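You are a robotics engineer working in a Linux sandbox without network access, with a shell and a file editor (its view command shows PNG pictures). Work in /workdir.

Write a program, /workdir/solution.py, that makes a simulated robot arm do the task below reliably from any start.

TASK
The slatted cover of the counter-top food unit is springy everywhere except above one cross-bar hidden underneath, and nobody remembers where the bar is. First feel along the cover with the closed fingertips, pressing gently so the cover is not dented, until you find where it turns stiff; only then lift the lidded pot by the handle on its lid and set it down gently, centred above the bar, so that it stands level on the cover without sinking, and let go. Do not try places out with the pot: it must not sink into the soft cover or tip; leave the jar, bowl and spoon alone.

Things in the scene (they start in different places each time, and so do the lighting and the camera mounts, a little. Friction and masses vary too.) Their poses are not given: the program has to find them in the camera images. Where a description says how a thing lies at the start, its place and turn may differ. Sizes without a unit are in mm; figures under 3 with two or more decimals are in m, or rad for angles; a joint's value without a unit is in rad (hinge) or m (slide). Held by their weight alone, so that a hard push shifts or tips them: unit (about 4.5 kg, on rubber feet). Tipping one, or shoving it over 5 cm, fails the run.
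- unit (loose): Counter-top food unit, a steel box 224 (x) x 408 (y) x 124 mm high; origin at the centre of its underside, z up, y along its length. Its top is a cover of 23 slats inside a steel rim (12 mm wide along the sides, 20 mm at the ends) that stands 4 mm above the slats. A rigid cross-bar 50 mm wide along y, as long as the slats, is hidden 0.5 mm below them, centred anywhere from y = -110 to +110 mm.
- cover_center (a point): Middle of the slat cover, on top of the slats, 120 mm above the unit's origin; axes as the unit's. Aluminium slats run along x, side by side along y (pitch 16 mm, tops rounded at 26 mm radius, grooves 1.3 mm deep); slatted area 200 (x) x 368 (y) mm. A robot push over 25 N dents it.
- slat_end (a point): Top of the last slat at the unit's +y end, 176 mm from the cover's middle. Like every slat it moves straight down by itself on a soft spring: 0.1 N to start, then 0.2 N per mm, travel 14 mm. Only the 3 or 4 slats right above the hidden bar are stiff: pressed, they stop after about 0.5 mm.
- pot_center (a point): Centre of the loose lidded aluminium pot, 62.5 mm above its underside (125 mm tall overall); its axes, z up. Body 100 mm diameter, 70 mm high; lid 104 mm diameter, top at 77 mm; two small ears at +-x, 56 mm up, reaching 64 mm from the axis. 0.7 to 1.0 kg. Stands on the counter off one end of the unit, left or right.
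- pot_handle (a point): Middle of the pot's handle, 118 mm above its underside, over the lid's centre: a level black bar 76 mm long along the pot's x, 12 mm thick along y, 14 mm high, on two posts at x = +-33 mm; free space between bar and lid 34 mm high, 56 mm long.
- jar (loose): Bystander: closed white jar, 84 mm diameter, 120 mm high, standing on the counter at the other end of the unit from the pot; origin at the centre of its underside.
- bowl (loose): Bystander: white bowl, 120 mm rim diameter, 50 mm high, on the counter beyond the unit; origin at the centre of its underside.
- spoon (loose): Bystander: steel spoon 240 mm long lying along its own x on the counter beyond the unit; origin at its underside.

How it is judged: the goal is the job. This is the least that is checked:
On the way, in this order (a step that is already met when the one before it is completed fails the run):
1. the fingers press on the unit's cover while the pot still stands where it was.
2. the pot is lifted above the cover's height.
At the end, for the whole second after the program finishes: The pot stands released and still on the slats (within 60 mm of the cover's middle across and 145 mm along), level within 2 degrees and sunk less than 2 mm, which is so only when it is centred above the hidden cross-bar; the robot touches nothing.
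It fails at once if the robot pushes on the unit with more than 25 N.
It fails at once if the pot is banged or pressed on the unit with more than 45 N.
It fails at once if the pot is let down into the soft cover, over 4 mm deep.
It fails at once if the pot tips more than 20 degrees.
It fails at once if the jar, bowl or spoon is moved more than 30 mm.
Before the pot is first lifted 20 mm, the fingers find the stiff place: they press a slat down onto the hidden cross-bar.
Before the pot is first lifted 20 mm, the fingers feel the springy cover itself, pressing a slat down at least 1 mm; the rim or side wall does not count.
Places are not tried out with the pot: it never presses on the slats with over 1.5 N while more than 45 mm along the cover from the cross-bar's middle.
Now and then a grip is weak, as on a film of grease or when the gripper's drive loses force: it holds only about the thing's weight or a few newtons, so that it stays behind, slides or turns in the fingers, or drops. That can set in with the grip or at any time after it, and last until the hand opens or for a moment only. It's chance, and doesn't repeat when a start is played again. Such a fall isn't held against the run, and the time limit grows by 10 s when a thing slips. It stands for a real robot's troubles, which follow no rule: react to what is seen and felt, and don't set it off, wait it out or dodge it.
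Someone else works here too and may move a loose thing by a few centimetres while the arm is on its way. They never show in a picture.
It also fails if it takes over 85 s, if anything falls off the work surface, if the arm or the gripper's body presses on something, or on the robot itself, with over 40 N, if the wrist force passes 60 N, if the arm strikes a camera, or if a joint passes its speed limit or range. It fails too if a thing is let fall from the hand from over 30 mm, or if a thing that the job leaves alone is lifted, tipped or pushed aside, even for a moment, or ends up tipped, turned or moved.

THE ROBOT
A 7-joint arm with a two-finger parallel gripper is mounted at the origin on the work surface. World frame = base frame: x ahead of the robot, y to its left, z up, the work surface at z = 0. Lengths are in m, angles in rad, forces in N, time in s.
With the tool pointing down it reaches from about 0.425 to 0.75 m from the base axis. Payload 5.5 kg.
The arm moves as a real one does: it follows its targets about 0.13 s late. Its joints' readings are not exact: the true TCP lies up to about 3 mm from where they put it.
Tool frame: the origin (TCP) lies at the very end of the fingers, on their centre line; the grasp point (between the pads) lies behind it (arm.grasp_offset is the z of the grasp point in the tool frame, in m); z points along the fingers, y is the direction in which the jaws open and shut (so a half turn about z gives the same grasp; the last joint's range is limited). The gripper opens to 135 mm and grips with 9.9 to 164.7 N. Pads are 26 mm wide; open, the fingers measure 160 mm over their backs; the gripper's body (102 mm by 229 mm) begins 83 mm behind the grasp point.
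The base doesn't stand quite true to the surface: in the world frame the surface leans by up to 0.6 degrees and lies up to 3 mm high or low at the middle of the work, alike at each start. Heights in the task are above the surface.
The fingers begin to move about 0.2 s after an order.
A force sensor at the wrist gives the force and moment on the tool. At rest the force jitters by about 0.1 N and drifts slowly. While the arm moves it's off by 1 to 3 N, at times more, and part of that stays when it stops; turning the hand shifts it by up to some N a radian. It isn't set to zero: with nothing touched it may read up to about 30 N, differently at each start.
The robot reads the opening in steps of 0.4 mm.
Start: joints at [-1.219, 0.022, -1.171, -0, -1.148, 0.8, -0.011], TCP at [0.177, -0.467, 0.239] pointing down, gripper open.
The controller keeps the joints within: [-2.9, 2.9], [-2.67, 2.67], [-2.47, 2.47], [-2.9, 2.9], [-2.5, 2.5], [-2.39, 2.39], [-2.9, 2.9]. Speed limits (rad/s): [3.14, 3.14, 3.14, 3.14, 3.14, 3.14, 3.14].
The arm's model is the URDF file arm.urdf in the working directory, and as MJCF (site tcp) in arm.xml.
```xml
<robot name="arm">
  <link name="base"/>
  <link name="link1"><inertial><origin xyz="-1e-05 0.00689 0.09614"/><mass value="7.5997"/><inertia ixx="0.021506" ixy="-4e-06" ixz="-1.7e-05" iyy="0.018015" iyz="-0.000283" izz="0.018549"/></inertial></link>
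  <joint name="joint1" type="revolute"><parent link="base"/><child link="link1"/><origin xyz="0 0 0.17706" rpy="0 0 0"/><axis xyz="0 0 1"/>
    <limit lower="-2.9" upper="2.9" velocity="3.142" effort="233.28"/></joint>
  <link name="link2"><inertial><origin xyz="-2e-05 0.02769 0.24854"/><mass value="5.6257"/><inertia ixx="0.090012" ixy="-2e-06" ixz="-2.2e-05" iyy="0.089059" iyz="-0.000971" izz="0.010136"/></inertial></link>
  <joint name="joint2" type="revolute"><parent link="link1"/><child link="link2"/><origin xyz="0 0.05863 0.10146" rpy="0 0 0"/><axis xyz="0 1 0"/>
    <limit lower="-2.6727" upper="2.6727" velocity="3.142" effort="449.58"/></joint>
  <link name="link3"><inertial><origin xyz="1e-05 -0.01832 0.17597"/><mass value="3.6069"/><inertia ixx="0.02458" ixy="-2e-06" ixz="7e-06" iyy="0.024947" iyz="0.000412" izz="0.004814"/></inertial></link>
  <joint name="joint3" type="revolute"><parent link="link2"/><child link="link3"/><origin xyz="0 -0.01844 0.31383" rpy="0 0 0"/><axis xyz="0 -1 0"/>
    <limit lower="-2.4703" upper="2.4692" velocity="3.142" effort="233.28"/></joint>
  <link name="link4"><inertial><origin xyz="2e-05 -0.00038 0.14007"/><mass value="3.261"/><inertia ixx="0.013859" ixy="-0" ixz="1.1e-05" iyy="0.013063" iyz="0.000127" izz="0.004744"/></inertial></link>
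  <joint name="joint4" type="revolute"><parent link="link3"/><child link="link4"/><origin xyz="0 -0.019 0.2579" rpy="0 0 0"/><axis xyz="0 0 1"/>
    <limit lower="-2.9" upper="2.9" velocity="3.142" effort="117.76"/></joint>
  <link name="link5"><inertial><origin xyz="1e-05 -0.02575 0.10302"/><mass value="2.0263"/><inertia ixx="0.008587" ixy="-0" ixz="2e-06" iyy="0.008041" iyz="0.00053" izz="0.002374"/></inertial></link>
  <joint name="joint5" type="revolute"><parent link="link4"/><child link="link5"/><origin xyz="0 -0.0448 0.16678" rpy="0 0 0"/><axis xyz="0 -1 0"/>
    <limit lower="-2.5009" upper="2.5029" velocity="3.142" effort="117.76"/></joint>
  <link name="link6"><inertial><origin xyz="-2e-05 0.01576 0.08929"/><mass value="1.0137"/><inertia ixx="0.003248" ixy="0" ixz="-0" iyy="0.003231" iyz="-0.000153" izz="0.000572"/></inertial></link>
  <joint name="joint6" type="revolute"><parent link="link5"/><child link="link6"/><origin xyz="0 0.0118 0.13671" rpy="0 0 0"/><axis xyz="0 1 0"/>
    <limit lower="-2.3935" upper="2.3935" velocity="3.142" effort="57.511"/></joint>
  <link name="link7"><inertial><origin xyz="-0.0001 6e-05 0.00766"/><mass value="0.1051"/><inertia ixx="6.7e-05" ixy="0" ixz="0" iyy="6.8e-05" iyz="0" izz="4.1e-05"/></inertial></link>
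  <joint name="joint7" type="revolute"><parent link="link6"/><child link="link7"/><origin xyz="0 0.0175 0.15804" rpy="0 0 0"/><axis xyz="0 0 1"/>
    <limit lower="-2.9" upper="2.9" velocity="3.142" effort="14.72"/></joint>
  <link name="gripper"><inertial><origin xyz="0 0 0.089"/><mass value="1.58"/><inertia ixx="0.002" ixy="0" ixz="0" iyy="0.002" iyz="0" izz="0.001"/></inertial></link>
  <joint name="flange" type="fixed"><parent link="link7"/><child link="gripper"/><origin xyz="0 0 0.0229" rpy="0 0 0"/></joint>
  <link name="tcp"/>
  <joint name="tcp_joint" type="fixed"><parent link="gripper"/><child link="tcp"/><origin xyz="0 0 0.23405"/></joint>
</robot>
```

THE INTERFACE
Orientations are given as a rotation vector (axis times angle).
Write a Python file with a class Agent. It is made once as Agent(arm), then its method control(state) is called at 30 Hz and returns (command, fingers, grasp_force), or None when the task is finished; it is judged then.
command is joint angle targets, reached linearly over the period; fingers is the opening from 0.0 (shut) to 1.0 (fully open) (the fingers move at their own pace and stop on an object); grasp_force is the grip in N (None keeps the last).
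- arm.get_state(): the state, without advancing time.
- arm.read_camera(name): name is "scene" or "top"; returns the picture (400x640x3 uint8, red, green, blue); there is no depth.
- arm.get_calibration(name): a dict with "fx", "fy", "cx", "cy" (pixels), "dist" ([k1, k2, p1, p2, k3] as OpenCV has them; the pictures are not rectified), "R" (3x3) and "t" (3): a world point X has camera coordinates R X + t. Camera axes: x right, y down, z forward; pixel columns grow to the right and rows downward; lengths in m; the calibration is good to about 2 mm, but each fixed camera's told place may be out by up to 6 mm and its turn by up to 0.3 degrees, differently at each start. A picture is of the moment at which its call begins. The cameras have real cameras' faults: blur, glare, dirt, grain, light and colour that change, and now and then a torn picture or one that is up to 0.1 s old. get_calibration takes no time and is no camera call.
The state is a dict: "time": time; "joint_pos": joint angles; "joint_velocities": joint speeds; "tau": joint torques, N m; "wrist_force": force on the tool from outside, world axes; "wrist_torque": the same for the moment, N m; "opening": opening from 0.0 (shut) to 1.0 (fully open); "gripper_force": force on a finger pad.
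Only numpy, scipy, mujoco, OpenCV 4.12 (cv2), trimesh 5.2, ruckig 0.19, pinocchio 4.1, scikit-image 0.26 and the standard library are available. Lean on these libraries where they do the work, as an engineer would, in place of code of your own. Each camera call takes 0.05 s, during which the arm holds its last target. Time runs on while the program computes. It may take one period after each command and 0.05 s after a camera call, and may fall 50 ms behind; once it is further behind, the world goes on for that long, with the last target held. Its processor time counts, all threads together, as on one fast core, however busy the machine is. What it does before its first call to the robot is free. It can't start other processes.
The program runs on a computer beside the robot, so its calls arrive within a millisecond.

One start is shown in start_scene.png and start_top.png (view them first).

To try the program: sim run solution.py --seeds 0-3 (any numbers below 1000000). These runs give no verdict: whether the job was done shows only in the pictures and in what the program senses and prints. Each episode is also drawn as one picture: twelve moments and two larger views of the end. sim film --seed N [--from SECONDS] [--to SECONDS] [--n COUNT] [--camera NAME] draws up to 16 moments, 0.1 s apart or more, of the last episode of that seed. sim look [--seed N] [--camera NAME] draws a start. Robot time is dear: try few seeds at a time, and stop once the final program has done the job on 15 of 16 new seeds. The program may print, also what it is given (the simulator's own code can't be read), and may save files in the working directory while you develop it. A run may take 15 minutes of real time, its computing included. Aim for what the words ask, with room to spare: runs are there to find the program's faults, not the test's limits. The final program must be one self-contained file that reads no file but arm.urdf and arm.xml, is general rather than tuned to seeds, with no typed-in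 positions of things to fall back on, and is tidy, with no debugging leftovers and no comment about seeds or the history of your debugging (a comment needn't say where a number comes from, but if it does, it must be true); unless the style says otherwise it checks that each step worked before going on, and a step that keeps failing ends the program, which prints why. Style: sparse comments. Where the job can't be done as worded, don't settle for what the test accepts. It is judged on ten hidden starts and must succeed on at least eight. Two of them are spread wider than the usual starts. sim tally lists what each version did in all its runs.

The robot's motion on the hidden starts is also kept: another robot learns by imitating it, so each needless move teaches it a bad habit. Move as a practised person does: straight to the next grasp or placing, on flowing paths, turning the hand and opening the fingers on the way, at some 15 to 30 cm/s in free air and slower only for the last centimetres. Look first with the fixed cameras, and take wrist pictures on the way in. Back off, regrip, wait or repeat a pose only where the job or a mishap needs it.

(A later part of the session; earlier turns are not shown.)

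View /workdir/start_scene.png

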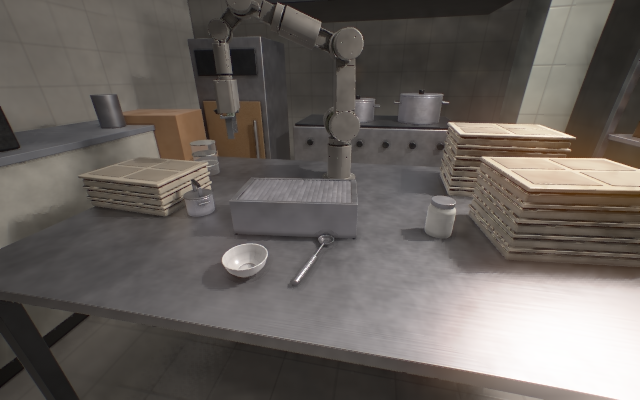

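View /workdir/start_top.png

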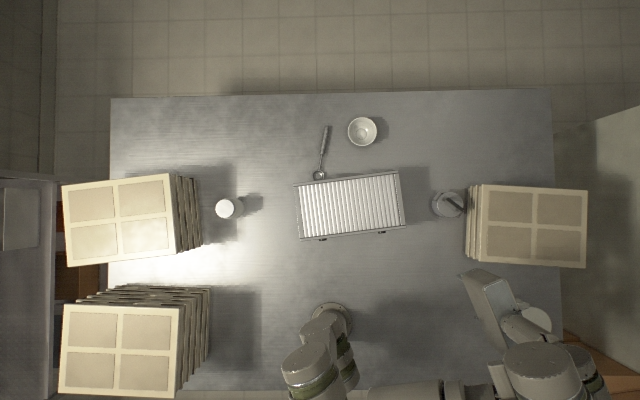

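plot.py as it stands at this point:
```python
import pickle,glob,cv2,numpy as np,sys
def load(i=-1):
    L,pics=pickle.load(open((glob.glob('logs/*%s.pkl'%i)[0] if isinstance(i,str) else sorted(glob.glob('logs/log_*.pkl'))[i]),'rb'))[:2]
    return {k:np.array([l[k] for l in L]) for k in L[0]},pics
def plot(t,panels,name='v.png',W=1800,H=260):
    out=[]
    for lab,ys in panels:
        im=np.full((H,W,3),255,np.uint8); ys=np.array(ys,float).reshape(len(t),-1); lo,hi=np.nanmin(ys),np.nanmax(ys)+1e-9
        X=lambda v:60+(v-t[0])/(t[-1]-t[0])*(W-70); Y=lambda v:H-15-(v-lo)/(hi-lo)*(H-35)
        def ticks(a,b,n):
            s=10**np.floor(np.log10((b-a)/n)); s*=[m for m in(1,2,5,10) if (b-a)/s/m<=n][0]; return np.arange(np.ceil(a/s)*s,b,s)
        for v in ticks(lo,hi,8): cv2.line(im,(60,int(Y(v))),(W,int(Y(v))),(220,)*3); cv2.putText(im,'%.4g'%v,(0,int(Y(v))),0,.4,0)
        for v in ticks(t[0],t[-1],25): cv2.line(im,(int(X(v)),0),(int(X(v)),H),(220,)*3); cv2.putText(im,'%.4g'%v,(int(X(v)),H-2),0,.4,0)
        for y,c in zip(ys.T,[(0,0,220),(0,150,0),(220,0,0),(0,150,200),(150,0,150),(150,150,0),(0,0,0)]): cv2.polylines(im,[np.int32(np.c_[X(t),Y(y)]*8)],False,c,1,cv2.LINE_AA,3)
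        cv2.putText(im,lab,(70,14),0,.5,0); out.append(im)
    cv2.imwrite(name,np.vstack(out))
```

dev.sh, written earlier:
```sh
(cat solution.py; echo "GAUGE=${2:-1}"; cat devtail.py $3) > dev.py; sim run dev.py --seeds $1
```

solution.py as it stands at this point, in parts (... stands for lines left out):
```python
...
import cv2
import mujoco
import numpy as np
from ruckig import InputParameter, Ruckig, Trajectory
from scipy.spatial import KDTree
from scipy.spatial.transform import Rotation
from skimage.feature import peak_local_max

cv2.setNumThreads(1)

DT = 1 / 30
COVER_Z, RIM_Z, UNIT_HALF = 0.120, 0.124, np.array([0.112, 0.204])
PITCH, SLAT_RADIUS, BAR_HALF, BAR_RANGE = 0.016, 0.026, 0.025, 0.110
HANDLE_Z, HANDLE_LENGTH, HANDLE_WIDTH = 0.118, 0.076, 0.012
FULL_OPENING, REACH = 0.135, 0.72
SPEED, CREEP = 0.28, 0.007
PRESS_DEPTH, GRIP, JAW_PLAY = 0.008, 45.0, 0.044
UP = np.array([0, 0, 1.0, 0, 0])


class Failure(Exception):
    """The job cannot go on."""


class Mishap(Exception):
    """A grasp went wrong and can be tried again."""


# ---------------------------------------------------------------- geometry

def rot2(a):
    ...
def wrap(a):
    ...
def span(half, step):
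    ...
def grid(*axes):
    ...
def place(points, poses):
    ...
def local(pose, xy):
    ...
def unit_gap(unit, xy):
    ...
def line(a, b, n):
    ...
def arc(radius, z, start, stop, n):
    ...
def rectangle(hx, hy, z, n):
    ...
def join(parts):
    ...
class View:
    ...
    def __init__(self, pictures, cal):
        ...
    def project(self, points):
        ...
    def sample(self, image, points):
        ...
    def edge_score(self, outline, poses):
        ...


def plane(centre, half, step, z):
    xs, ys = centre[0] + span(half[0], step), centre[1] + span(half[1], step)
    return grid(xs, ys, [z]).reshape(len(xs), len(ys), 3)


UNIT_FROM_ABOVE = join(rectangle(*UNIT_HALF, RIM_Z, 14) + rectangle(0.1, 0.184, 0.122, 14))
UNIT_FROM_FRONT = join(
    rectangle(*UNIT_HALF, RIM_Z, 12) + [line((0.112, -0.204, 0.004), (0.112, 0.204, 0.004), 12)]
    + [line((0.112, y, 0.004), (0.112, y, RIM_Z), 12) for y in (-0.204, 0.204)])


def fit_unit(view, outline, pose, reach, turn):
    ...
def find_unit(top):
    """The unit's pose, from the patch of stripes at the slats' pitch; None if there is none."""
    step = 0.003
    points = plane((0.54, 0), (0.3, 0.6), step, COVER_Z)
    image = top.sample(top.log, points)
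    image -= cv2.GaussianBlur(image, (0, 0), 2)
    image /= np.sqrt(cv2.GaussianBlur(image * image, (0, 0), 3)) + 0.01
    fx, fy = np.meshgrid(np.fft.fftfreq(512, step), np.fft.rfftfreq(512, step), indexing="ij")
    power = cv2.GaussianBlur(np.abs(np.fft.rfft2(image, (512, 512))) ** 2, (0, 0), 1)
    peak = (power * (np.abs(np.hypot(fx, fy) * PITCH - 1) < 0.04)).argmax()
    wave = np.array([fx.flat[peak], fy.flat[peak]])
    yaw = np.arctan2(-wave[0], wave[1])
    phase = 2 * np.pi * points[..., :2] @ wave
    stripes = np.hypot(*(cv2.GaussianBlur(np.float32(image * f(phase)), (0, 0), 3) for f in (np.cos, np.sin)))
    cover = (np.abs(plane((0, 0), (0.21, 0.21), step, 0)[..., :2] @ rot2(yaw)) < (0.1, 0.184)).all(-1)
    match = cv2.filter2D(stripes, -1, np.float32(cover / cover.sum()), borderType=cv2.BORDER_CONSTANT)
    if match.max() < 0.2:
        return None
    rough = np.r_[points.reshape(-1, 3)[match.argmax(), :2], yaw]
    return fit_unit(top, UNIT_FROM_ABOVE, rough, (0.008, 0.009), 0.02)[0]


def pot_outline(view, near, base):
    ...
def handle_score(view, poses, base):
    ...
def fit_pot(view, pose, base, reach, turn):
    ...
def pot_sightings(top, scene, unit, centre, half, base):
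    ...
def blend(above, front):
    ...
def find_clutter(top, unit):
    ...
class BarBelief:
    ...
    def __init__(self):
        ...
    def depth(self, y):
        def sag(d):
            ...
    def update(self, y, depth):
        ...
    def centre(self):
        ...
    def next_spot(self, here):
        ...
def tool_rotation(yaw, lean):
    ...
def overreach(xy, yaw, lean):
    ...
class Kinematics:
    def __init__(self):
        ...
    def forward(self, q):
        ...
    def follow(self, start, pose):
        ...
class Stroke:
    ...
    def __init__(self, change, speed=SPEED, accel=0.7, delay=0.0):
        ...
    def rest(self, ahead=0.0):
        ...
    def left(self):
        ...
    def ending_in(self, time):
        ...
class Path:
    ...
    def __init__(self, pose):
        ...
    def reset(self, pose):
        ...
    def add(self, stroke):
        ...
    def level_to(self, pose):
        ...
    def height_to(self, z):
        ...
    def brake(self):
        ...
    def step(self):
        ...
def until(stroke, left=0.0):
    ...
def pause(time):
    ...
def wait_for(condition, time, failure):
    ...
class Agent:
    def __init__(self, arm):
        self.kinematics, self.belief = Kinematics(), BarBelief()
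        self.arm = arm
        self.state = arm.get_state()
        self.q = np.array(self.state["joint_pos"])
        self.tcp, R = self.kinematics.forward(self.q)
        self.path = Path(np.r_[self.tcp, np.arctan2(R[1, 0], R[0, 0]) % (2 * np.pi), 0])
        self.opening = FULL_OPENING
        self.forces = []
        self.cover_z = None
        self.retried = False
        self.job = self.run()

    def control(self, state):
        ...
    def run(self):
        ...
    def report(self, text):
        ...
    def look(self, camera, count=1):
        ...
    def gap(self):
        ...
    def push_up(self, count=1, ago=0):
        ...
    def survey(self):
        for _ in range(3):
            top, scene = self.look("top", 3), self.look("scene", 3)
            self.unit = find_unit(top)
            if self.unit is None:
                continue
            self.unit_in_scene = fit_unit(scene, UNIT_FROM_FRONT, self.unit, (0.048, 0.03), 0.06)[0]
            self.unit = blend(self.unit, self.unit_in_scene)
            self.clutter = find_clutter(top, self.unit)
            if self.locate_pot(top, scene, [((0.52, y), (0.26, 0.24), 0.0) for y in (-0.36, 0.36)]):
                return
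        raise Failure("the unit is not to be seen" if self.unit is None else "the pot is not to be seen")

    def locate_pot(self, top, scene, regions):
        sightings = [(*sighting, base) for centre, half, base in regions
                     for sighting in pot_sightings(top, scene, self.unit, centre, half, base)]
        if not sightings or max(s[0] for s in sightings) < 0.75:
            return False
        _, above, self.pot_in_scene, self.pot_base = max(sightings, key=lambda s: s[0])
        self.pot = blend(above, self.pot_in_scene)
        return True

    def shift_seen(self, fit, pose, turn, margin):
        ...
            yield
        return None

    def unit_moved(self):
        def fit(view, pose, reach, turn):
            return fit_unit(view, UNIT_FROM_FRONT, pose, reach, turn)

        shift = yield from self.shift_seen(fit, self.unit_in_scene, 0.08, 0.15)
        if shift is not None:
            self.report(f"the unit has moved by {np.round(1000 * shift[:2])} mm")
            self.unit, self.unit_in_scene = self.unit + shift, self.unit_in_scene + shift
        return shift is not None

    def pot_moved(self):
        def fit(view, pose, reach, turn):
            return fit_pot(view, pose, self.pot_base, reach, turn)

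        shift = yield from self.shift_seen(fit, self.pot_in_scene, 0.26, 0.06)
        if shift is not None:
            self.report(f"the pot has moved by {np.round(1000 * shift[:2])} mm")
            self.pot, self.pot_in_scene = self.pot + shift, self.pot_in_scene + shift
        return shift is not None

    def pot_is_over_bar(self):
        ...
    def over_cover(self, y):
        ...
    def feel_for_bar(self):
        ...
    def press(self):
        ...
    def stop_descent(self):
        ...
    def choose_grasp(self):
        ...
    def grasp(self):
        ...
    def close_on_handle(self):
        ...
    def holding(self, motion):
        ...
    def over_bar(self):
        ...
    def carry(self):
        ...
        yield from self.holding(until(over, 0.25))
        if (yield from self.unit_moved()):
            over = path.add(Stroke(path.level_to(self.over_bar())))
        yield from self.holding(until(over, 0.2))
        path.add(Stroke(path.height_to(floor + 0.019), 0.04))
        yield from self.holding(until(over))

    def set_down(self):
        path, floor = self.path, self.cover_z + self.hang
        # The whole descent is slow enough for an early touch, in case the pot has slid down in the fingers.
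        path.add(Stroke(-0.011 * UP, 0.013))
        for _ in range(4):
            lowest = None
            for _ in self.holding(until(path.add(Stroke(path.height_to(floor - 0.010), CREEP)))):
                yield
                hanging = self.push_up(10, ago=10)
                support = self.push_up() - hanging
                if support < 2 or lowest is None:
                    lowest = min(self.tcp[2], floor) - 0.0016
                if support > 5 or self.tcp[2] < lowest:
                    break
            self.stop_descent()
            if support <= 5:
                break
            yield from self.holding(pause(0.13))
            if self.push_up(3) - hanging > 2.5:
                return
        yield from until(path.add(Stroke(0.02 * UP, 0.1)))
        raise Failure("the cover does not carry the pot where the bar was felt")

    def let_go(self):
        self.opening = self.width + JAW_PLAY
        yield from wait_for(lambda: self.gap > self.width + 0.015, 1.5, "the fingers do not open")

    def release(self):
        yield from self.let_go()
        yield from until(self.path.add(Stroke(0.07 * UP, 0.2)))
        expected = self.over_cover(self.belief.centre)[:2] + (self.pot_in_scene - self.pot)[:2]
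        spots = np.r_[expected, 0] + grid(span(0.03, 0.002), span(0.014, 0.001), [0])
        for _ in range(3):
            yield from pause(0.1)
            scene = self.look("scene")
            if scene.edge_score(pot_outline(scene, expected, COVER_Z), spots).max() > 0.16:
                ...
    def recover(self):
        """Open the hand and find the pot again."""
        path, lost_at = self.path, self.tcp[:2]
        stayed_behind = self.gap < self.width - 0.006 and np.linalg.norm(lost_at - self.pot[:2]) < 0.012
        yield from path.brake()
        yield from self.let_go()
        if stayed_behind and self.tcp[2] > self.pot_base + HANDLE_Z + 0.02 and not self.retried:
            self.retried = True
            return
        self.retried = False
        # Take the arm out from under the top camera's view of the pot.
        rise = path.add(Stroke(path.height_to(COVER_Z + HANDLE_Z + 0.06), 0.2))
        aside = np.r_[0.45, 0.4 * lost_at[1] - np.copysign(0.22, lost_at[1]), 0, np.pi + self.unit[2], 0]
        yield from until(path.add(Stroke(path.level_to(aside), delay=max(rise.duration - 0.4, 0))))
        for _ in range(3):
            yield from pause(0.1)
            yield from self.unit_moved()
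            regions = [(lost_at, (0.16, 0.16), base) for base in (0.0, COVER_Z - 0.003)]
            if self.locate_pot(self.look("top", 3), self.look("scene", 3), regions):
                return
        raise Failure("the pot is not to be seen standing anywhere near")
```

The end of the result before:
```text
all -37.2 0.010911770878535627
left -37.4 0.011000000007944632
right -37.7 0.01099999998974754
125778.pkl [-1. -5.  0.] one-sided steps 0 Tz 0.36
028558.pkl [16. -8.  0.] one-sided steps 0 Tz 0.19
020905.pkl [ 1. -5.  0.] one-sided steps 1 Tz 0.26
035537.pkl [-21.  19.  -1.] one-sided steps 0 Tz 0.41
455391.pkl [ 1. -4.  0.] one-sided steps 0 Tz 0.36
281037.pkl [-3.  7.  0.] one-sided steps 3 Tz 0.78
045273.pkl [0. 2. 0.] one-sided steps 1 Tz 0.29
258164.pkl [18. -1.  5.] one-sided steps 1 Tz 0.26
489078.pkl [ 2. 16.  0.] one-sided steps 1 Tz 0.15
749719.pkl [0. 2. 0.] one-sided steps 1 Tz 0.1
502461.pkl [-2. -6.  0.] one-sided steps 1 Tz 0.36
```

```bash
cd /workdir; python - <<'E'
exec(open('ed.py').read())
rep("self.pot_in_scene, 0.26, 0.06)","self.pot_in_scene, turn=0.13, margin=0.06)")
rep("self.unit_in_scene, 0.08, 0.15)","self.unit_in_scene, turn=0.08, margin=0.15)")
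between("DT = 1 / 30","class Failure",'''DT = 1 / 30
UP = np.array([0, 0, 1.0, 0, 0])

COVER_Z, RIM_Z = 0.120, 0.124
UNIT_HALF, COVER_HALF = (0.112, 0.204), (0.100, 0.184)
PITCH, SLAT_RADIUS, BAR_HALF, BAR_RANGE = 0.016, 0.026, 0.025, 0.110
HANDLE_Z, HANDLE_LENGTH, HANDLE_WIDTH = 0.118, 0.076, 0.012

FULL_OPENING, REACH = 0.135, 0.72
SPEED, CREEP = 0.28, 0.007
PRESS_DEPTH = 0.008
GRIP, JAW_PLAY = 45.0, 0.044


''')
rep("rectangle(0.1, 0.184, 0.122, 14)","rectangle(*COVER_HALF, (COVER_Z + RIM_Z) / 2, 14)")
rep("< (0.1, 0.184)).all(-1)","< COVER_HALF).all(-1)")
rep("""        self.cover_z = None
        self.retried = False
""","""        self.unit = self.unit_in_scene = self.clutter = self.cover_z = None
        self.pot = self.pot_in_scene = self.pot_base = None
        self.width = self.hang = None
        self.retried_in_place = False
""")
s=s.replace("self.retried:","self.retried_in_place:").replace("self.retried =","self.retried_in_place =")
rep("""            if self.locate_pot(top, scene, [((0.52, y), (0.26, 0.24), 0.0) for y in (-0.36, 0.36)]):
""","""            both_sides = [((0.52, y), (0.26, 0.24), 0.0) for y in (-0.36, 0.36)]
            if self.locate_pot(top, scene, both_sides):
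""")
rep("""    def locate_pot(self, top, scene, regions):
""",'''    def locate_pot(self, top, scene, regions):
        """Search the regions (centre, half size, height of the pot's underside); says whether the pot was found."""
''')
between("    def set_down","    def let_go",'''    def set_down(self):
        # The whole descent is slow enough for an early touch, in case the pot has slid down in the fingers.
        self.path.add(Stroke(-0.011 * UP, 0.013))
        for _ in range(4):
            hanging = yield from self.lower_until_supported()
            self.stop_descent()
            if hanging is None:
                break
            yield from self.holding(pause(0.13))
            if self.push_up(3) - hanging > 2.5:
                return
        yield from until(self.path.add(Stroke(0.02 * UP, 0.1)))
        raise Failure("the cover does not carry the pot where the bar was felt")

    def lower_until_supported(self):
        """Returns the wrist reading from before the touch, or None if the cover gives way under the pot."""
        floor = self.cover_z + self.hang
        lowest = floor - 0.0016
        for _ in self.holding(until(self.path.add(Stroke(self.path.height_to(floor - 0.010), CREEP)))):
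            yield
            hanging = self.push_up(10, ago=10)
            support = self.push_up() - hanging
            if support > 5:
                return hanging
            if support < 2:
                lowest = min(self.tcp[2], floor) - 0.0016
            elif self.tcp[2] < lowest:
                break
        return None

''')
save()
E
sed -n '/^class Agent/,$p' solution.py; awk 'length>120' solution.py; python - <<'E'
from plot import *
for f in('749719','489078','502461','258164','554778'):
    L,_=load(f); v=np.linalg.norm(np.gradient(L['p'][:,:2],L['time'],axis=0),axis=1); m=(L['tag']=='press')&(v>.03)
    print(f,'min z in hop %.1f'%(L['p'][m,2].min()*1e3),'max pad',L['gripper_force'][m].max().round(2))
E
```

```text
class Agent:
    def __init__(self, arm):
        self.kinematics, self.belief = Kinematics(), BarBelief()
        self.arm = arm
        self.state = arm.get_state()
        self.q = np.array(self.state["joint_pos"])
        self.tcp, R = self.kinematics.forward(self.q)
        self.path = Path(np.r_[self.tcp, np.arctan2(R[1, 0], R[0, 0]) % (2 * np.pi), 0])
        self.opening = FULL_OPENING
        self.forces = []
        self.unit = self.unit_in_scene = self.clutter = self.cover_z = None
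        self.pot = self.pot_in_scene = self.pot_base = None
        self.width = self.hang = None
        self.retried_in_place = False
        self.job = self.run()

    def control(self, state):
        self.state = state
        self.tcp = self.kinematics.forward(state["joint_pos"])[0]
        self.forces.append(np.array(state["wrist_force"]))
        try:
            next(self.job)
        except StopIteration:
            return None
        except Failure as failure:
            self.report(f"giving up, {failure}")
            return None
        self.q = self.kinematics.follow(self.q, self.path.step())
        return self.q, self.opening / FULL_OPENING, GRIP

    def run(self):
        self.survey()
        yield from self.feel_for_bar()
        for _ in range(5):
            try:
                yield from self.grasp()
                yield from self.carry()
                yield from self.set_down()
                yield from self.release()
                break
            except Mishap as mishap:
                self.report(mishap)
                yield from self.recover()
                if self.pot_is_over_bar():
                    break
        else:
            raise Failure("the pot could not be brought onto the bar in five tries")
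        self.report("the pot stands above the bar")

    def report(self, text):
        print(f"{self.state['time']:.1f} s: {text}")

    # -- sensing

    def look(self, camera, count=1):
        return View([self.arm.read_camera(camera) for _ in range(count)], self.arm.get_calibration(camera))

    @property
    def gap(self):
        return self.state["opening"] * FULL_OPENING

    def push_up(self, count=1, ago=0):
        """The wrist's upward force (not zeroed): median of count readings that ended ago periods back."""
        end = len(self.forces) - ago
        return np.median([force[2] for force in self.forces[max(end - count, 0):end]])

    def survey(self):
        for _ in range(3):
            top, scene = self.look("top", 3), self.look("scene", 3)
            self.unit = find_unit(top)
            if self.unit is None:
                continue
            self.unit_in_scene = fit_unit(scene, UNIT_FROM_FRONT, self.unit, (0.048, 0.03), 0.06)[0]
            self.unit = blend(self.unit, self.unit_in_scene)
            self.clutter = find_clutter(top, self.unit)
            both_sides = [((0.52, y), (0.26, 0.24), 0.0) for y in (-0.36, 0.36)]
            if self.locate_pot(top, scene, both_sides):
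                return
        raise Failure("the unit is not to be seen" if self.unit is None else "the pot is not to be seen")

    def locate_pot(self, top, scene, regions):
        """Search the regions (centre, half size, height of the pot's underside); says whether the pot was found."""
        sightings = [(*sighting, base) for centre, half, base in regions
                     for sighting in pot_sightings(top, scene, self.unit, centre, half, base)]
        if not sightings or max(s[0] for s in sightings) < 0.75:
            return False
        _, above, self.pot_in_scene, self.pot_base = max(sightings, key=lambda s: s[0])
        self.pot = blend(above, self.pot_in_scene)
        return True

    def shift_seen(self, fit, pose, turn, margin):
        """How a thing has moved since the front camera saw it at pose; None unless two pictures agree that it has."""
        last = None
        for _ in range(5):
            scene = self.look("scene")
            best, score = fit(scene, pose, (0.06, 0.06), turn)
            if np.linalg.norm((best - pose)[:2]) < 0.007 or score < fit(scene, pose, (0, 0), 0)[1] + margin:
                if last is None:
                    return None
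                best = None
            elif last is not None and np.linalg.norm((best - last)[:2]) < 0.007:
                return (best + last) / 2 - pose
            last = best
            yield
        return None

    def unit_moved(self):
        def fit(view, pose, reach, turn):
            return fit_unit(view, UNIT_FROM_FRONT, pose, reach, turn)

        shift = yield from self.shift_seen(fit, self.unit_in_scene, turn=0.08, margin=0.15)
        if shift is not None:
            self.report(f"the unit has moved by {np.round(1000 * shift[:2])} mm")
            self.unit, self.unit_in_scene = self.unit + shift, self.unit_in_scene + shift
        return shift is not None

    def pot_moved(self):
        def fit(view, pose, reach, turn):
            return fit_pot(view, pose, self.pot_base, reach, turn)

        shift = yield from self.shift_seen(fit, self.pot_in_scene, turn=0.13, margin=0.06)
        if shift is not None:
            self.report(f"the pot has moved by {np.round(1000 * shift[:2])} mm")
            self.pot, self.pot_in_scene = self.pot + shift, self.pot_in_scene + shift
        return shift is not None

    def pot_is_over_bar(self):
        across, along = local(self.unit, self.pot[:2])
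        return self.pot_base > 0 and abs(across) < 0.04 and abs(along - self.belief.centre) < 0.006

    # -- feeling along the cover

    def over_cover(self, y):
        """The hand's pose at y along the cover, with the jaw axis along the cover too."""
        axes = rot2(self.unit[2])
        across = np.clip(REACH - np.linalg.norm(self.unit[:2] + axes @ (0, y)), -0.04, 0)
        return np.r_[self.unit[:2] + axes @ (across, y), 0, np.pi + self.unit[2], 0]

    def feel_for_bar(self):
        path, self.opening = self.path, 0.0
        spot = self.belief.next_spot(local(self.unit, self.tcp[:2])[1])
        over = path.add(Stroke(path.level_to(self.over_cover(spot))))
        yield from until(path.add(Stroke(path.height_to(COVER_Z + 0.009), 0.13, 0.4).ending_in(over.left + 0.3)))
        yield from wait_for(lambda: self.gap < 0.003, 1.0, "the fingers do not close")
        for _ in range(14):
            if (yield from self.unit_moved()):
                yield from until(path.add(Stroke(path.level_to(self.over_cover(spot)))))
            y, depth = yield from self.press()
            self.belief.update(y, depth)
            spot = self.belief.next_spot(y)
            path.add(Stroke(path.height_to(self.cover_z + (0.052 if spot is None else 0.007)), 0.15, 1.5))
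            yield from wait_for(lambda: self.state["gripper_force"] < 0.4, 1.0, "the fingertips stick to the cover")
            if spot is None:
                self.report(f"the bar is {1000 * self.belief.centre:+.0f} mm from the cover's middle")
                return
            over = path.add(Stroke(path.level_to(self.over_cover(spot))))
            yield from until(over, 0.15)
            yield from wait_for(lambda: self.tcp[2] > self.cover_z + 0.001, 1.0, "the hand does not rise")
            yield from until(path.add(Stroke(path.height_to(self.cover_z + 0.003), 0.05)), 0.12)
        raise Failure("no stiff place could be made out in the cover")

    def press(self):
        """Press until the cover turns stiff or has clearly given way; returns the place and the depth."""
        touch, unloaded = None, self.push_up(8)
        self.path.add(Stroke(-0.03 * UP, CREEP))
        while True:
            yield
            force, z = 2 * self.state["gripper_force"], self.tcp[2]
            if touch is None and force > 0.05:
                touch = z + 0.0002
            depth = 0.0 if touch is None else touch - z
            # The springs of the few slats under the fingertips stay below this line.
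            if force > 1.0 + 750 * depth or depth > PRESS_DEPTH:
                break
            if self.push_up() > unloaded + 12 or not self.path.strokes or (touch is None and z < COVER_Z - 0.012):
                raise Failure("the fingertips did not meet the cover where it was seen")
        self.stop_descent()
        self.cover_z = touch
        return local(self.unit, self.tcp[:2])[1], depth

    def stop_descent(self):
        """Drop the lead that the target has on the arm, so that a contact force stops growing."""
        self.path.reset(np.r_[self.path.pose[:2], self.tcp[2], self.path.pose[3:]])

    # -- moving the pot

    def choose_grasp(self):
        """The plainest hold on the handle that is in reach and keeps the hand's body off the clutter: (pose, width)."""
        handle = np.r_[self.pot[:2], self.cover_z - COVER_Z + self.pot_base + HANDLE_Z]
        body = grid(span(0.04, 0.02), span(0.115, 0.023), [-0.1])
        target = self.over_cover(self.belief.centre)
        options = []
        for quarters in range(4):
            by_ends, turn = quarters % 2, wrap(self.pot[2] + quarters * np.pi / 2 - target[3])
            yaw = target[3] + turn
            last_joint = np.arctan2(handle[1], handle[0]) + np.pi - yaw
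            if abs(last_joint) > 2.6:
                continue
            for lean in (0, -0.15, 0.15, -0.3, 0.3):
                R = tool_rotation(yaw, lean)
                crowding = np.maximum(0.01 - self.clutter.query((handle + body @ R.T)[:, :2])[0], 0).sum()
                stretch = overreach(handle[:2], yaw, lean) + overreach(target[:2], target[3], lean)
                cost = 100 * crowding + 300 * stretch + 0.5 * by_ends + abs(lean) + 0.1 * abs(turn)
                pose = np.r_[handle - self.arm.grasp_offset * R[:, 2], yaw, lean]
                options.append((cost, pose, HANDLE_LENGTH if by_ends else HANDLE_WIDTH))
        return min(options, key=lambda option: option[0])[1:]

    def grasp(self):
        path = self.path
        pose, self.width = self.choose_grasp()
        if abs(path.goal[2] - pose[2] - 0.065) > 0.02:
            rise = path.add(Stroke(path.height_to(pose[2] + 0.065), 0.2))
            yield from until(rise, rise.duration - 0.1)
        yield from self.pot_moved()
        for _ in range(5):
            pose, self.width = self.choose_grasp()
            self.opening = self.width + JAW_PLAY
            yield from until(path.add(Stroke(path.level_to(pose))), 0.4)
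            if (yield from self.pot_moved()):
                continue
            yield from until(path.add(Stroke(path.height_to(pose[2] + 0.04), 0.1, 0.3)), 0.3)
            if not (yield from self.pot_moved()):
                break
        else:
            raise Failure("the pot does not stay in one place")
        down, free = path.add(Stroke(path.height_to(pose[2]), 0.08, 0.3)), self.push_up(8)
        for _ in until(down, 0.1):
            yield
            if self.push_up() > free + 10:
                self.stop_descent()
                raise Mishap("the fingers struck something on the way to the handle")
        self.hang = pose[2] - (self.cover_z - COVER_Z + self.pot_base)
        yield from self.close_on_handle()

    def close_on_handle(self):
        for _ in range(3):
            self.opening, settled = 0.0, 0
            for _ in range(30):
                yield
                settled = settled + 1 if self.gap < self.width + 0.005 else 0
                if settled > 3:
                    break
            if abs(self.gap - self.width) > 0.005:
                raise Mishap("the fingers did not close on the handle")
            if self.state["gripper_force"] > 0.6 * GRIP:
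                return
            self.report("the grip is weak")
            yield from self.let_go()
        raise Failure("the gripper does not build up its force")

    def holding(self, motion):
        """Run a motion, watching that the pot stays in the hand."""
        for _ in motion:
            yield
            if self.gap < self.width - 0.006:
                raise Mishap("the pot slipped out of the fingers")

    def over_bar(self):
        """With the jaw axis along the cover, the jaws themselves centre the pot over the bar."""
        lean = self.path.goal[4]
        pose = self.over_cover(self.belief.centre) + (0, 0, 0, 0, lean)
        pose[:2] -= self.arm.grasp_offset * tool_rotation(pose[3], lean)[:2, 2]
        return pose

    def carry(self):
        path, floor = self.path, self.cover_z + self.hang
        lift = path.add(Stroke(path.height_to(floor + 0.028), 0.22))
        over = Stroke(path.level_to(self.over_bar()), accel=0.6)
        # Start across as early as still takes the pot well above the rim.
        low = [t for t in np.arange(0, lift.duration, DT) if lift.rest(t)[2] > 0.006]
        for delay in np.arange(0.3, lift.duration, DT):
            over.time = -delay
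            if all(unit_gap(self.unit, (path.goal + over.change - over.rest(t))[:2]) > 0.08 for t in low):
                break
        path.add(over)
        yield from self.holding(until(over, 0.25))
        if (yield from self.unit_moved()):
            over = path.add(Stroke(path.level_to(self.over_bar())))
        yield from self.holding(until(over, 0.2))
        path.add(Stroke(path.height_to(floor + 0.019), 0.04))
        yield from self.holding(until(over))

    def set_down(self):
        # The whole descent is slow enough for an early touch, in case the pot has slid down in the fingers.
        self.path.add(Stroke(-0.011 * UP, 0.013))
        for _ in range(4):
            hanging = yield from self.lower_until_supported()
            self.stop_descent()
            if hanging is None:
                break
            yield from self.holding(pause(0.13))
            if self.push_up(3) - hanging > 2.5:
                return
        yield from until(self.path.add(Stroke(0.02 * UP, 0.1)))
        raise Failure("the cover does not carry the pot where the bar was felt")

    def lower_until_supported(self):
        """Returns the wrist reading from before the touch, or None if the cover gives way under the pot."""
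        floor = self.cover_z + self.hang
        lowest = floor - 0.0016
        for _ in self.holding(until(self.path.add(Stroke(self.path.height_to(floor - 0.010), CREEP)))):
            yield
            hanging = self.push_up(10, ago=10)
            support = self.push_up() - hanging
            if support > 5:
                return hanging
            if support < 2:
                lowest = min(self.tcp[2], floor) - 0.0016
            elif self.tcp[2] < lowest:
                break
        return None

    def let_go(self):
        self.opening = self.width + JAW_PLAY
        yield from wait_for(lambda: self.gap > self.width + 0.015, 1.5, "the fingers do not open")

    def release(self):
        yield from self.let_go()
        yield from until(self.path.add(Stroke(0.07 * UP, 0.2)))
        expected = self.over_cover(self.belief.centre)[:2] + (self.pot_in_scene - self.pot)[:2]
        spots = np.r_[expected, 0] + grid(span(0.03, 0.002), span(0.014, 0.001), [0])
        for _ in range(3):
            yield from pause(0.1)
            scene = self.look("scene")
            if scene.edge_score(pot_outline(scene, expected, COVER_Z), spots).max() > 0.16:
                return
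        raise Mishap("the pot is not seen standing where it was put")

    def recover(self):
        """Open the hand and find the pot again."""
        path, lost_at = self.path, self.tcp[:2]
        stayed_behind = self.gap < self.width - 0.006 and np.linalg.norm(lost_at - self.pot[:2]) < 0.012
        yield from path.brake()
        yield from self.let_go()
        if stayed_behind and self.tcp[2] > self.pot_base + HANDLE_Z + 0.02 and not self.retried_in_place:
            self.retried_in_place = True
            return
        self.retried_in_place = False
        # Take the arm out from under the top camera's view of the pot.
        rise = path.add(Stroke(path.height_to(COVER_Z + HANDLE_Z + 0.06), 0.2))
        aside = np.r_[0.45, 0.4 * lost_at[1] - np.copysign(0.22, lost_at[1]), 0, np.pi + self.unit[2], 0]
        yield from until(path.add(Stroke(path.level_to(aside), delay=max(rise.duration - 0.4, 0))))
        for _ in range(3):
            yield from pause(0.1)
            yield from self.unit_moved()
            regions = [(lost_at, (0.16, 0.16), base) for base in (0.0, COVER_Z - 0.003)]
            if self.locate_pot(self.look("top", 3), self.look("scene", 3), regions):
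                return
        raise Failure("the pot is not to be seen standing anywhere near")
749719 min z in hop 113.6 max pad 2.41
489078 min z in hop 117.3 max pad 0.88
502461 min z in hop 115.0 max pad 2.05
258164 min z in hop 124.7 max pad 0.0
554778 min z in hop 114.8 max pad 1.81
```

```bash
cd /workdir; python - <<'E'
from plot import *
for f in('749719','489078','502461','258164','554778'):
    L,_=load(f); v=np.abs(np.gradient(L['p'][:,1],L['time'])); m=(L['tag']=='press')&(v>.02)
    print(f,'min z in hop %.1f'%(L['p'][m,2].min()*1e3),'max pad',L['gripper_force'][m].max().round(2))
E
cat > d2.py <<'E'

_B=Agent
class Agent(_B):
    def choose_grasp(s):
        p,w=super().choose_grasp(); return p+.012*UP,w
    def close_on_handle(s):
        s.hang-=.012
        yield from super().close_on_handle()
E
sh dev.sh 33 1 d2.py
```

```text
749719 min z in hop 124.8 max pad 0.0
489078 min z in hop 123.8 max pad 0.0
502461 min z in hop 124.7 max pad 0.0
258164 min z in hop 124.7 max pad 0.0
554778 min z in hop 125.3 max pad 0.0
seed 33: ran (31.85 s, 0.52 s of it while the program computed)
  peaks (forces smoothed over 0.04 s; joint_speed as a share of its limit): {'wrist_N': 9.69, 'joint_speed': 0.2}; upsets: ['pot was moved 18 mm at 11.8 s']
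  printed:
    11.1 s: the bar is -55 mm from the cover's middle
    12.1 s: the pot has moved by [18.  1.] mm
    14.4 s: the pot slipped out of the fingers
    20.9 s: the pot stands above the bar
    GAUGE height -0.61 mm, tilt 0.15 deg
    logs/log_1799226417451406393.pkl unit [ 0.503 -0.096  0.098] pot [ 0.565 -0.398 -0.23 ] lean 0.0 w 0.012 cz 0.1207
    [(-60, 0.6), (-112, 7.5), (-91, 1.0), (-104, 2.8)]
    gra 11.1, car 14.0, rec 14.4, gra 15.0, car 16.8, set 19.0, rel 19.7
seed 33 drawn, picture: /workdir/pics/film_70_33.png
1 run
```

```bash
cd /workdir; sim run solution.py --seeds 2000-2007
```

```text
seed 2000: ran (25.2 s, 0.27 s of it while the program computed)
  peaks (forces smoothed over 0.04 s; joint_speed as a share of its limit): {'wrist_N': 11.54, 'joint_speed': 0.2}; upsets: ['pot was moved 18 mm at 15.8 s']
  printed:
    15.2 s: the bar is -32 mm from the cover's middle
    16.6 s: the pot has moved by [20. -2.] mm
    23.9 s: the pot stands above the bar
seed 2001: ran (24.95 s, 0.32 s of it while the program computed)
  peaks (forces smoothed over 0.04 s; joint_speed as a share of its limit): {'wrist_N': 11.87, 'joint_speed': 0.18}
  printed:
    14.7 s: the bar is -41 mm from the cover's middle
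    23.6 s: the pot stands above the bar
seed 2002: ran (28.42 s, 0.33 s of it while the program computed)
  peaks (forces smoothed over 0.04 s; joint_speed as a share of its limit): {'wrist_N': 10.42, 'joint_speed': 0.33}
  printed:
    18.0 s: the bar is +90 mm from the cover's middle
    27.1 s: the pot stands above the bar
seed 2003: ran (21.97 s, 0.26 s of it while the program computed)
  peaks (forces smoothed over 0.04 s; joint_speed as a share of its limit): {'wrist_N': 11.67, 'joint_speed': 0.2}
  printed:
    11.3 s: the bar is -83 mm from the cover's middle
    20.6 s: the pot stands above the bar
seed 2004: ran (24.41 s, 0.26 s of it while the program computed)
  peaks (forces smoothed over 0.04 s; joint_speed as a share of its limit): {'wrist_N': 11.66, 'joint_speed': 0.24}; upsets: ['pot was moved 35 mm at 15.1 s']
  printed:
    13.4 s: the bar is +55 mm from the cover's middle
    15.7 s: the pot has moved by [-1. 33.] mm
    23.1 s: the pot stands above the bar
seed 2005: ran (29.44 s, 0.19 s of it while the program computed)
  peaks (forces smoothed over 0.04 s; joint_speed as a share of its limit): {'wrist_N': 11.48, 'joint_speed': 0.26}; upsets: ['pot was moved 27 mm at 20.1 s']
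  printed:
    18.3 s: the bar is +97 mm from the cover's middle
    20.3 s: the pot has moved by [ 18. -20.] mm
    28.1 s: the pot stands above the bar
seed 2006: ran (25.28 s, 0.25 s of it while the program computed)
  peaks (forces smoothed over 0.04 s; joint_speed as a share of its limit): {'wrist_N': 10.91, 'joint_speed': 0.38}; upsets: ['pot was moved 24 mm at 15.6 s']
  printed:
    14.3 s: the bar is -45 mm from the cover's middle
    16.2 s: the pot has moved by [16. 17.] mm
    23.9 s: the pot stands above the bar
seed 2007: ran (23.32 s, 0.23 s of it while the program computed)
  peaks (forces smoothed over 0.04 s; joint_speed as a share of its limit): {'wrist_N': 11.32, 'joint_speed': 0.21}; upsets: ['pot was moved 34 mm at 14.0 s']
  printed:
    13.1 s: the bar is -40 mm from the cover's middle
    14.5 s: the pot has moved by [ 22. -27.] mm
    22.0 s: the pot stands above the bar
seed 2000 drawn, picture: /workdir/pics/film_78_2000.png
seed 2001 drawn, picture: /workdir/pics/film_78_2001.png
seed 2002 drawn, picture: /workdir/pics/film_78_2002.png
seed 2003 drawn, picture: /workdir/pics/film_78_2003.png
seed 2004 drawn, picture: /workdir/pics/film_78_2004.png
seed 2005 drawn, picture: /workdir/pics/film_78_2005.png
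seed 2006 drawn, picture: /workdir/pics/film_78_2006.png
seed 2007 drawn, picture: /workdir/pics/film_78_2007.png
8 run
```

```bash
cd /workdir; sim run solution.py --seeds 2008-2015; python - <<'E'
import cv2,glob,numpy as np
ims=[]
for s in range(2000,2016):
    im=cv2.imread(glob.glob('pics/film_*_%d.png'%s)[0])[675:,600:][130:340,130:480]
    im=cv2.resize(cv2.normalize(im,None,0,255,32),None,fx=1.4,fy=1.4,interpolation=cv2.INTER_CUBIC); cv2.putText(im,str(s),(4,18),0,.6,(0,255,255),2); ims.append(im)
cv2.imwrite('v.png',np.vstack([np.hstack(ims[i:i+4]) for i in range(0,16,4)]))
E
```

View /workdir/v.png

```text
seed 2008: ran (21.34 s, 0.23 s of it while the program computed)
  peaks (forces smoothed over 0.04 s; joint_speed as a share of its limit): {'wrist_N': 13.37, 'joint_speed': 0.32}
  printed:
    11.7 s: the bar is -89 mm from the cover's middle
    20.0 s: the pot stands above the bar
seed 2009: ran (24.9 s, 0.27 s of it while the program computed)
  peaks (forces smoothed over 0.04 s; joint_speed as a share of its limit): {'wrist_N': 11.0, 'joint_speed': 0.27}; upsets: ['pot was moved 31 mm at 15.4 s']
  printed:
    14.2 s: the bar is -74 mm from the cover's middle
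    15.9 s: the pot has moved by [-33.  10.] mm
    23.6 s: the pot stands above the bar
seed 2010: ran (54.44 s, 0.66 s of it while the program computed)
  peaks (forces smoothed over 0.04 s; joint_speed as a share of its limit): {'wrist_N': 7.73, 'joint_speed': 0.4}
  printed:
    11.7 s: the bar is -3 mm from the cover's middle
    11.8 s: the pot has moved by [53. 25.] mm
    15.1 s: the fingers did not close on the handle
    19.5 s: the pot has moved by [56. 28.] mm
    23.4 s: the fingers did not close on the handle
    28.1 s: the pot has moved by [54. 27.] mm
    31.9 s: the fingers did not close on the handle
    36.3 s: the pot has moved by [54. 27.] mm
    40.2 s: the fingers did not close on the handle
    44.8 s: the pot has moved by [55. 28.] mm
    48.7 s: the fingers did not close on the handle
    52.7 s: giving up, the pot could not be brought onto the bar in five tries
seed 2011: ran (30.07 s, 0.23 s of it while the program computed)
  peaks (forces smoothed over 0.04 s; joint_speed as a share of its limit): {'wrist_N': 10.14, 'joint_speed': 0.21}; upsets: ['pot was moved 30 mm at 20.7 s']
  printed:
    18.6 s: the bar is +100 mm from the cover's middle
    20.9 s: the pot has moved by [ 26. -15.] mm
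    28.7 s: the pot stands above the bar
seed 2012: ran (24.52 s, 0.26 s of it while the program computed)
  peaks (forces smoothed over 0.04 s; joint_speed as a share of its limit): {'wrist_N': 10.14, 'joint_speed': 0.28}
  printed:
    14.7 s: the bar is -45 mm from the cover's middle
    23.2 s: the pot stands above the bar
seed 2013: ran (25.15 s, 0.25 s of it while the program computed)
  peaks (forces smoothed over 0.04 s; joint_speed as a share of its limit): {'wrist_N': 9.95, 'joint_speed': 0.42}; upsets: ['pot was moved 24 mm at 15.6 s']
  printed:
    14.3 s: the bar is +11 mm from the cover's middle
    16.2 s: the pot has moved by [-19.  13.] mm
    23.8 s: the pot stands above the bar
seed 2014: ran (27.92 s, 0.23 s of it while the program computed)
  peaks (forces smoothed over 0.04 s; joint_speed as a share of its limit): {'wrist_N': 9.95, 'joint_speed': 0.32}; upsets: ['pot was moved 28 mm at 14.3 s']
  printed:
    18.3 s: the bar is +90 mm from the cover's middle
    18.3 s: the pot has moved by [-22. -17.] mm
    26.6 s: the pot stands above the bar
seed 2015: ran (21.75 s, 0.2 s of it while the program computed)
  peaks (forces smoothed over 0.04 s; joint_speed as a share of its limit): {'wrist_N': 11.21, 'joint_speed': 0.2}; upsets: ['pot was moved 31 mm at 12.8 s']
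  printed:
    11.5 s: the bar is -83 mm from the cover's middle
    13.2 s: the pot has moved by [ 15. -28.] mm
    20.4 s: the pot stands above the bar
seed 2008 drawn, picture: /workdir/pics/film_86_2008.png
seed 2009 drawn, picture: /workdir/pics/film_86_2009.png
seed 2010 drawn, picture: /workdir/pics/film_86_2010.png
seed 2011 drawn, picture: /workdir/pics/film_86_2011.png
seed 2012 drawn, picture: /workdir/pics/film_86_2012.png
seed 2013 drawn, picture: /workdir/pics/film_86_2013.png
seed 2014 drawn, picture: /workdir/pics/film_86_2014.png
seed 2015 drawn, picture: /workdir/pics/film_86_2015.png
8 run
```

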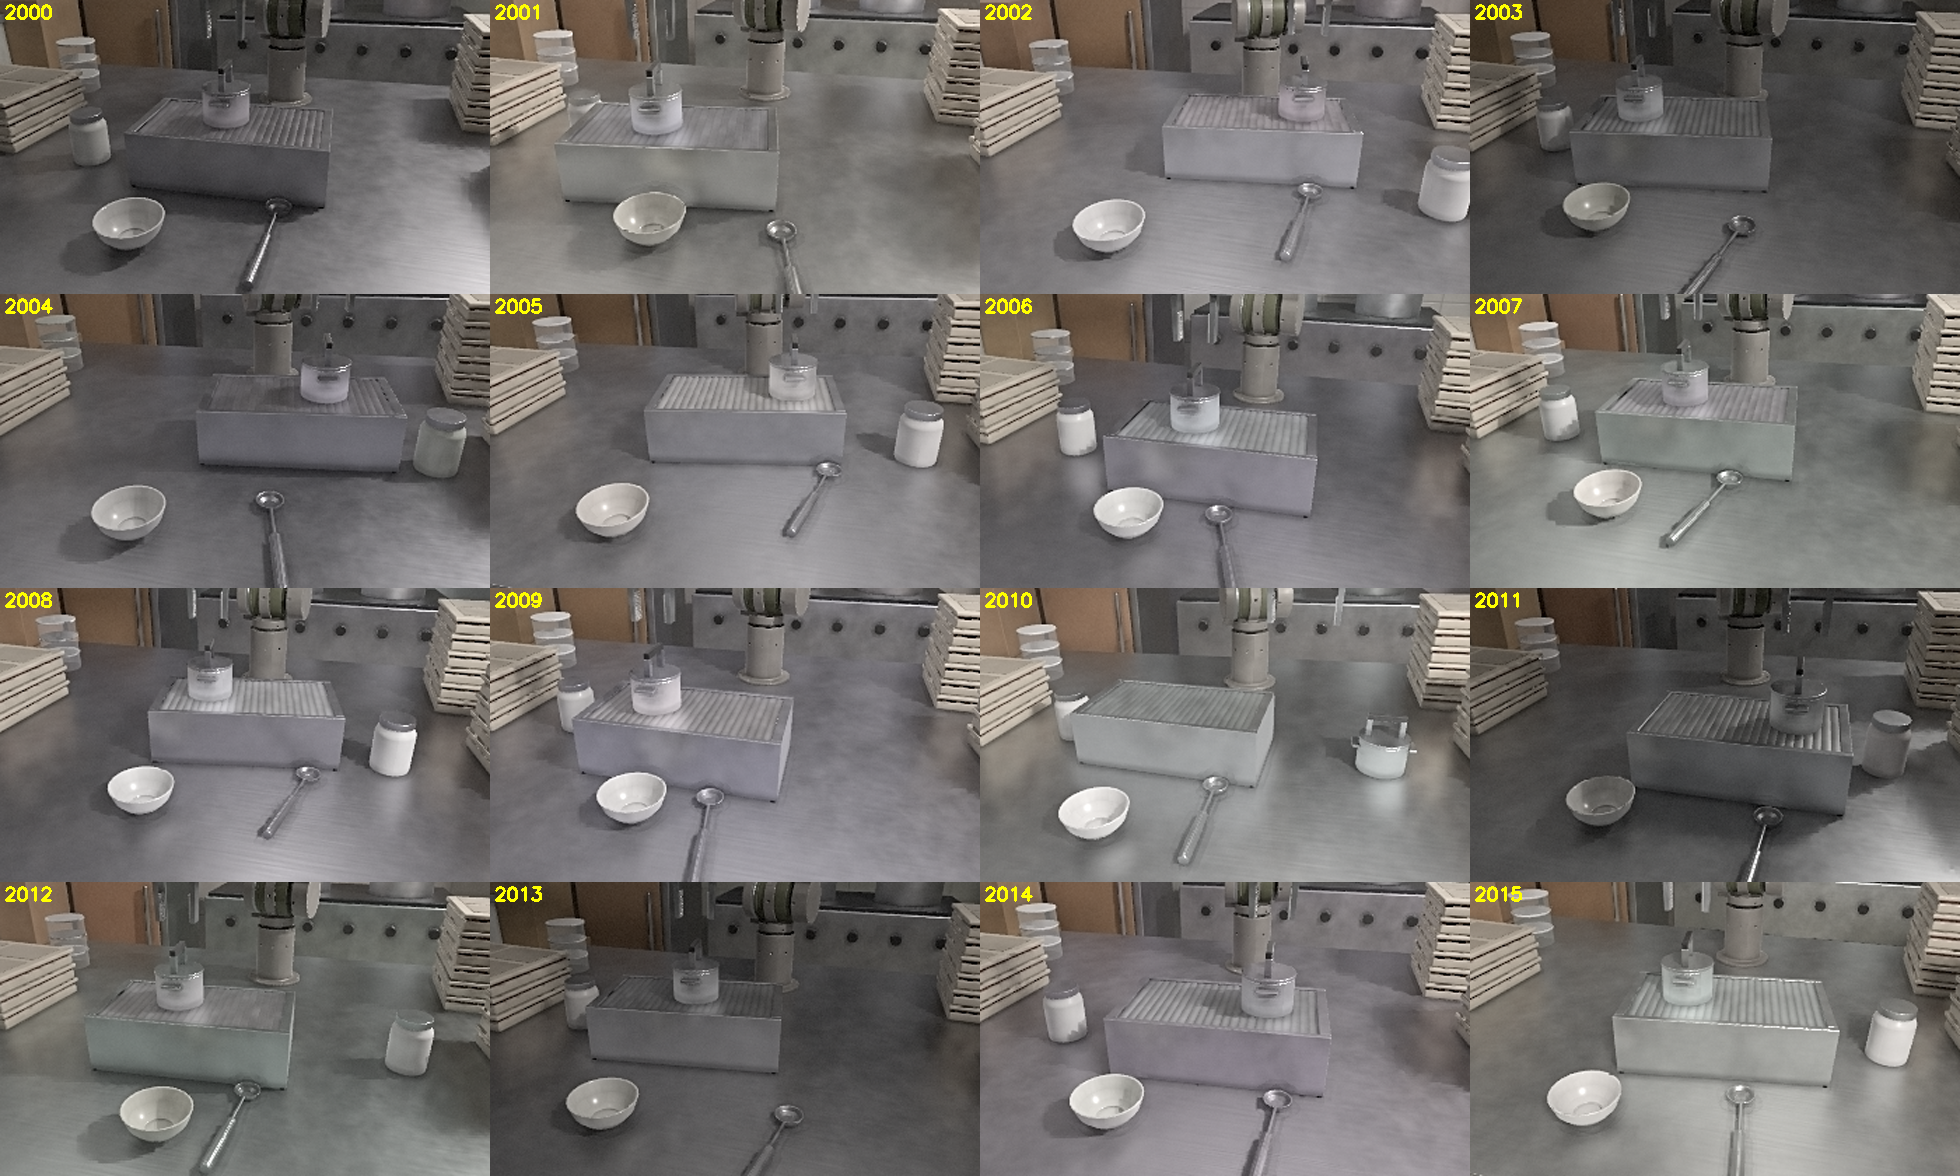

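```bash
cd /workdir; f=$(sim look --seed 2010 --camera scene | sed 's/.*: //'); python - $f <<'E'
import cv2,sys
im=cv2.resize(cv2.imread(sys.argv[1]),(640,400)); cv2.imwrite('v.png',cv2.resize(im[160:260,360:480],None,fx=7,fy=7,interpolation=cv2.INTER_CUBIC))
E
sim tally solution.py; grep -n -i 'print\|seed\|todo\|open(' solution.py; grep -n '#' solution.py | grep -v -- '--'; wc -l solution.py
```

View /workdir/v.png

```text
versions 1-1: 4 runs
version 2, cap.py: 16 runs, on seeds 4-19; peak wrist force 0 N, highest fall 0 mm, largest shift of a thing to be left alone 0 mm
version 3, exp.py: 1 runs, on seeds 2; peak wrist force 15 N, highest fall 0 mm, largest shift of a thing to be left alone 0 mm
version 4, exp.py: 1 runs, on seeds 5; peak wrist force 12 N, highest fall 0 mm, largest shift of a thing to be left alone 0 mm
version 5, dev.py: 4 runs, on seeds 0-3; peak wrist force 12 N, highest fall 0 mm, largest shift of a thing to be left alone 0 mm
version 6, cap.py: 30 runs, on seeds 100-129; peak wrist force 0 N, highest fall 0 mm, largest shift of a thing to be left alone 0 mm
version 7, dev.py: 4 runs, on seeds 3,10,112,114; peak wrist force 11 N, highest fall 0 mm, largest shift of a thing to be left alone 0 mm
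version 8, dev.py: 2 runs, on seeds 20-21; peak wrist force 13 N, highest fall 38 mm, largest shift of a thing to be left alone 0 mm
version 9, dev.py: 1 runs, on seeds 22; peak wrist force 10 N, highest fall 109 mm, largest shift of a thing to be left alone 0 mm
version 10, dev.py: 2 runs, on seeds 1,10; peak wrist force 11 N, highest fall 24 mm, largest shift of a thing to be left alone 0 mm
version 11, dev.py: 4 runs, on seeds 30-33; peak wrist force 12 N, highest fall 0 mm, largest shift of a thing to be left alone 0 mm
version 12, dev.py: 1 runs, on seeds 33; peak wrist force 10 N, highest fall 0 mm, largest shift of a thing to be left alone 0 mm
version 13, solution.py as it stands: 16 runs, on seeds 2000-2015; peak wrist force 13 N, highest fall 0 mm, largest shift of a thing to be left alone 0 mm
462:        print(f"{self.state['time']:.1f} s: {text}")
218:    # The two cameras' calibrations disagree by some millimetres, most along the front camera's line of sight.
583:            # The springs of the few slats under the fingertips stay below this line.
680:        # Start across as early as still takes the pot well above the rim.
695:        # The whole descent is slow enough for an early touch, in case the pot has slid down in the fingers.
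750:        # Take the arm out from under the top camera's view of the pot.
760 solution.py
```

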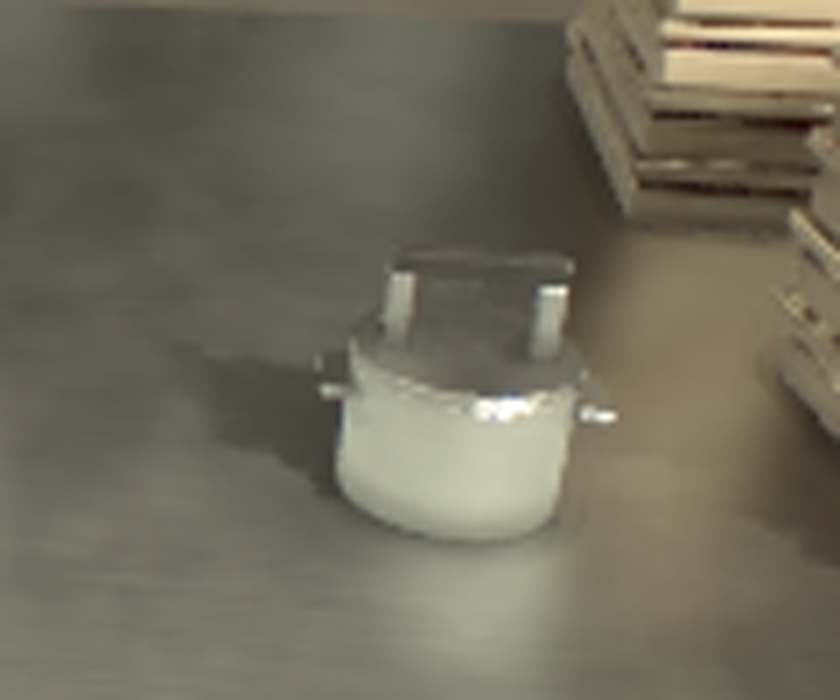

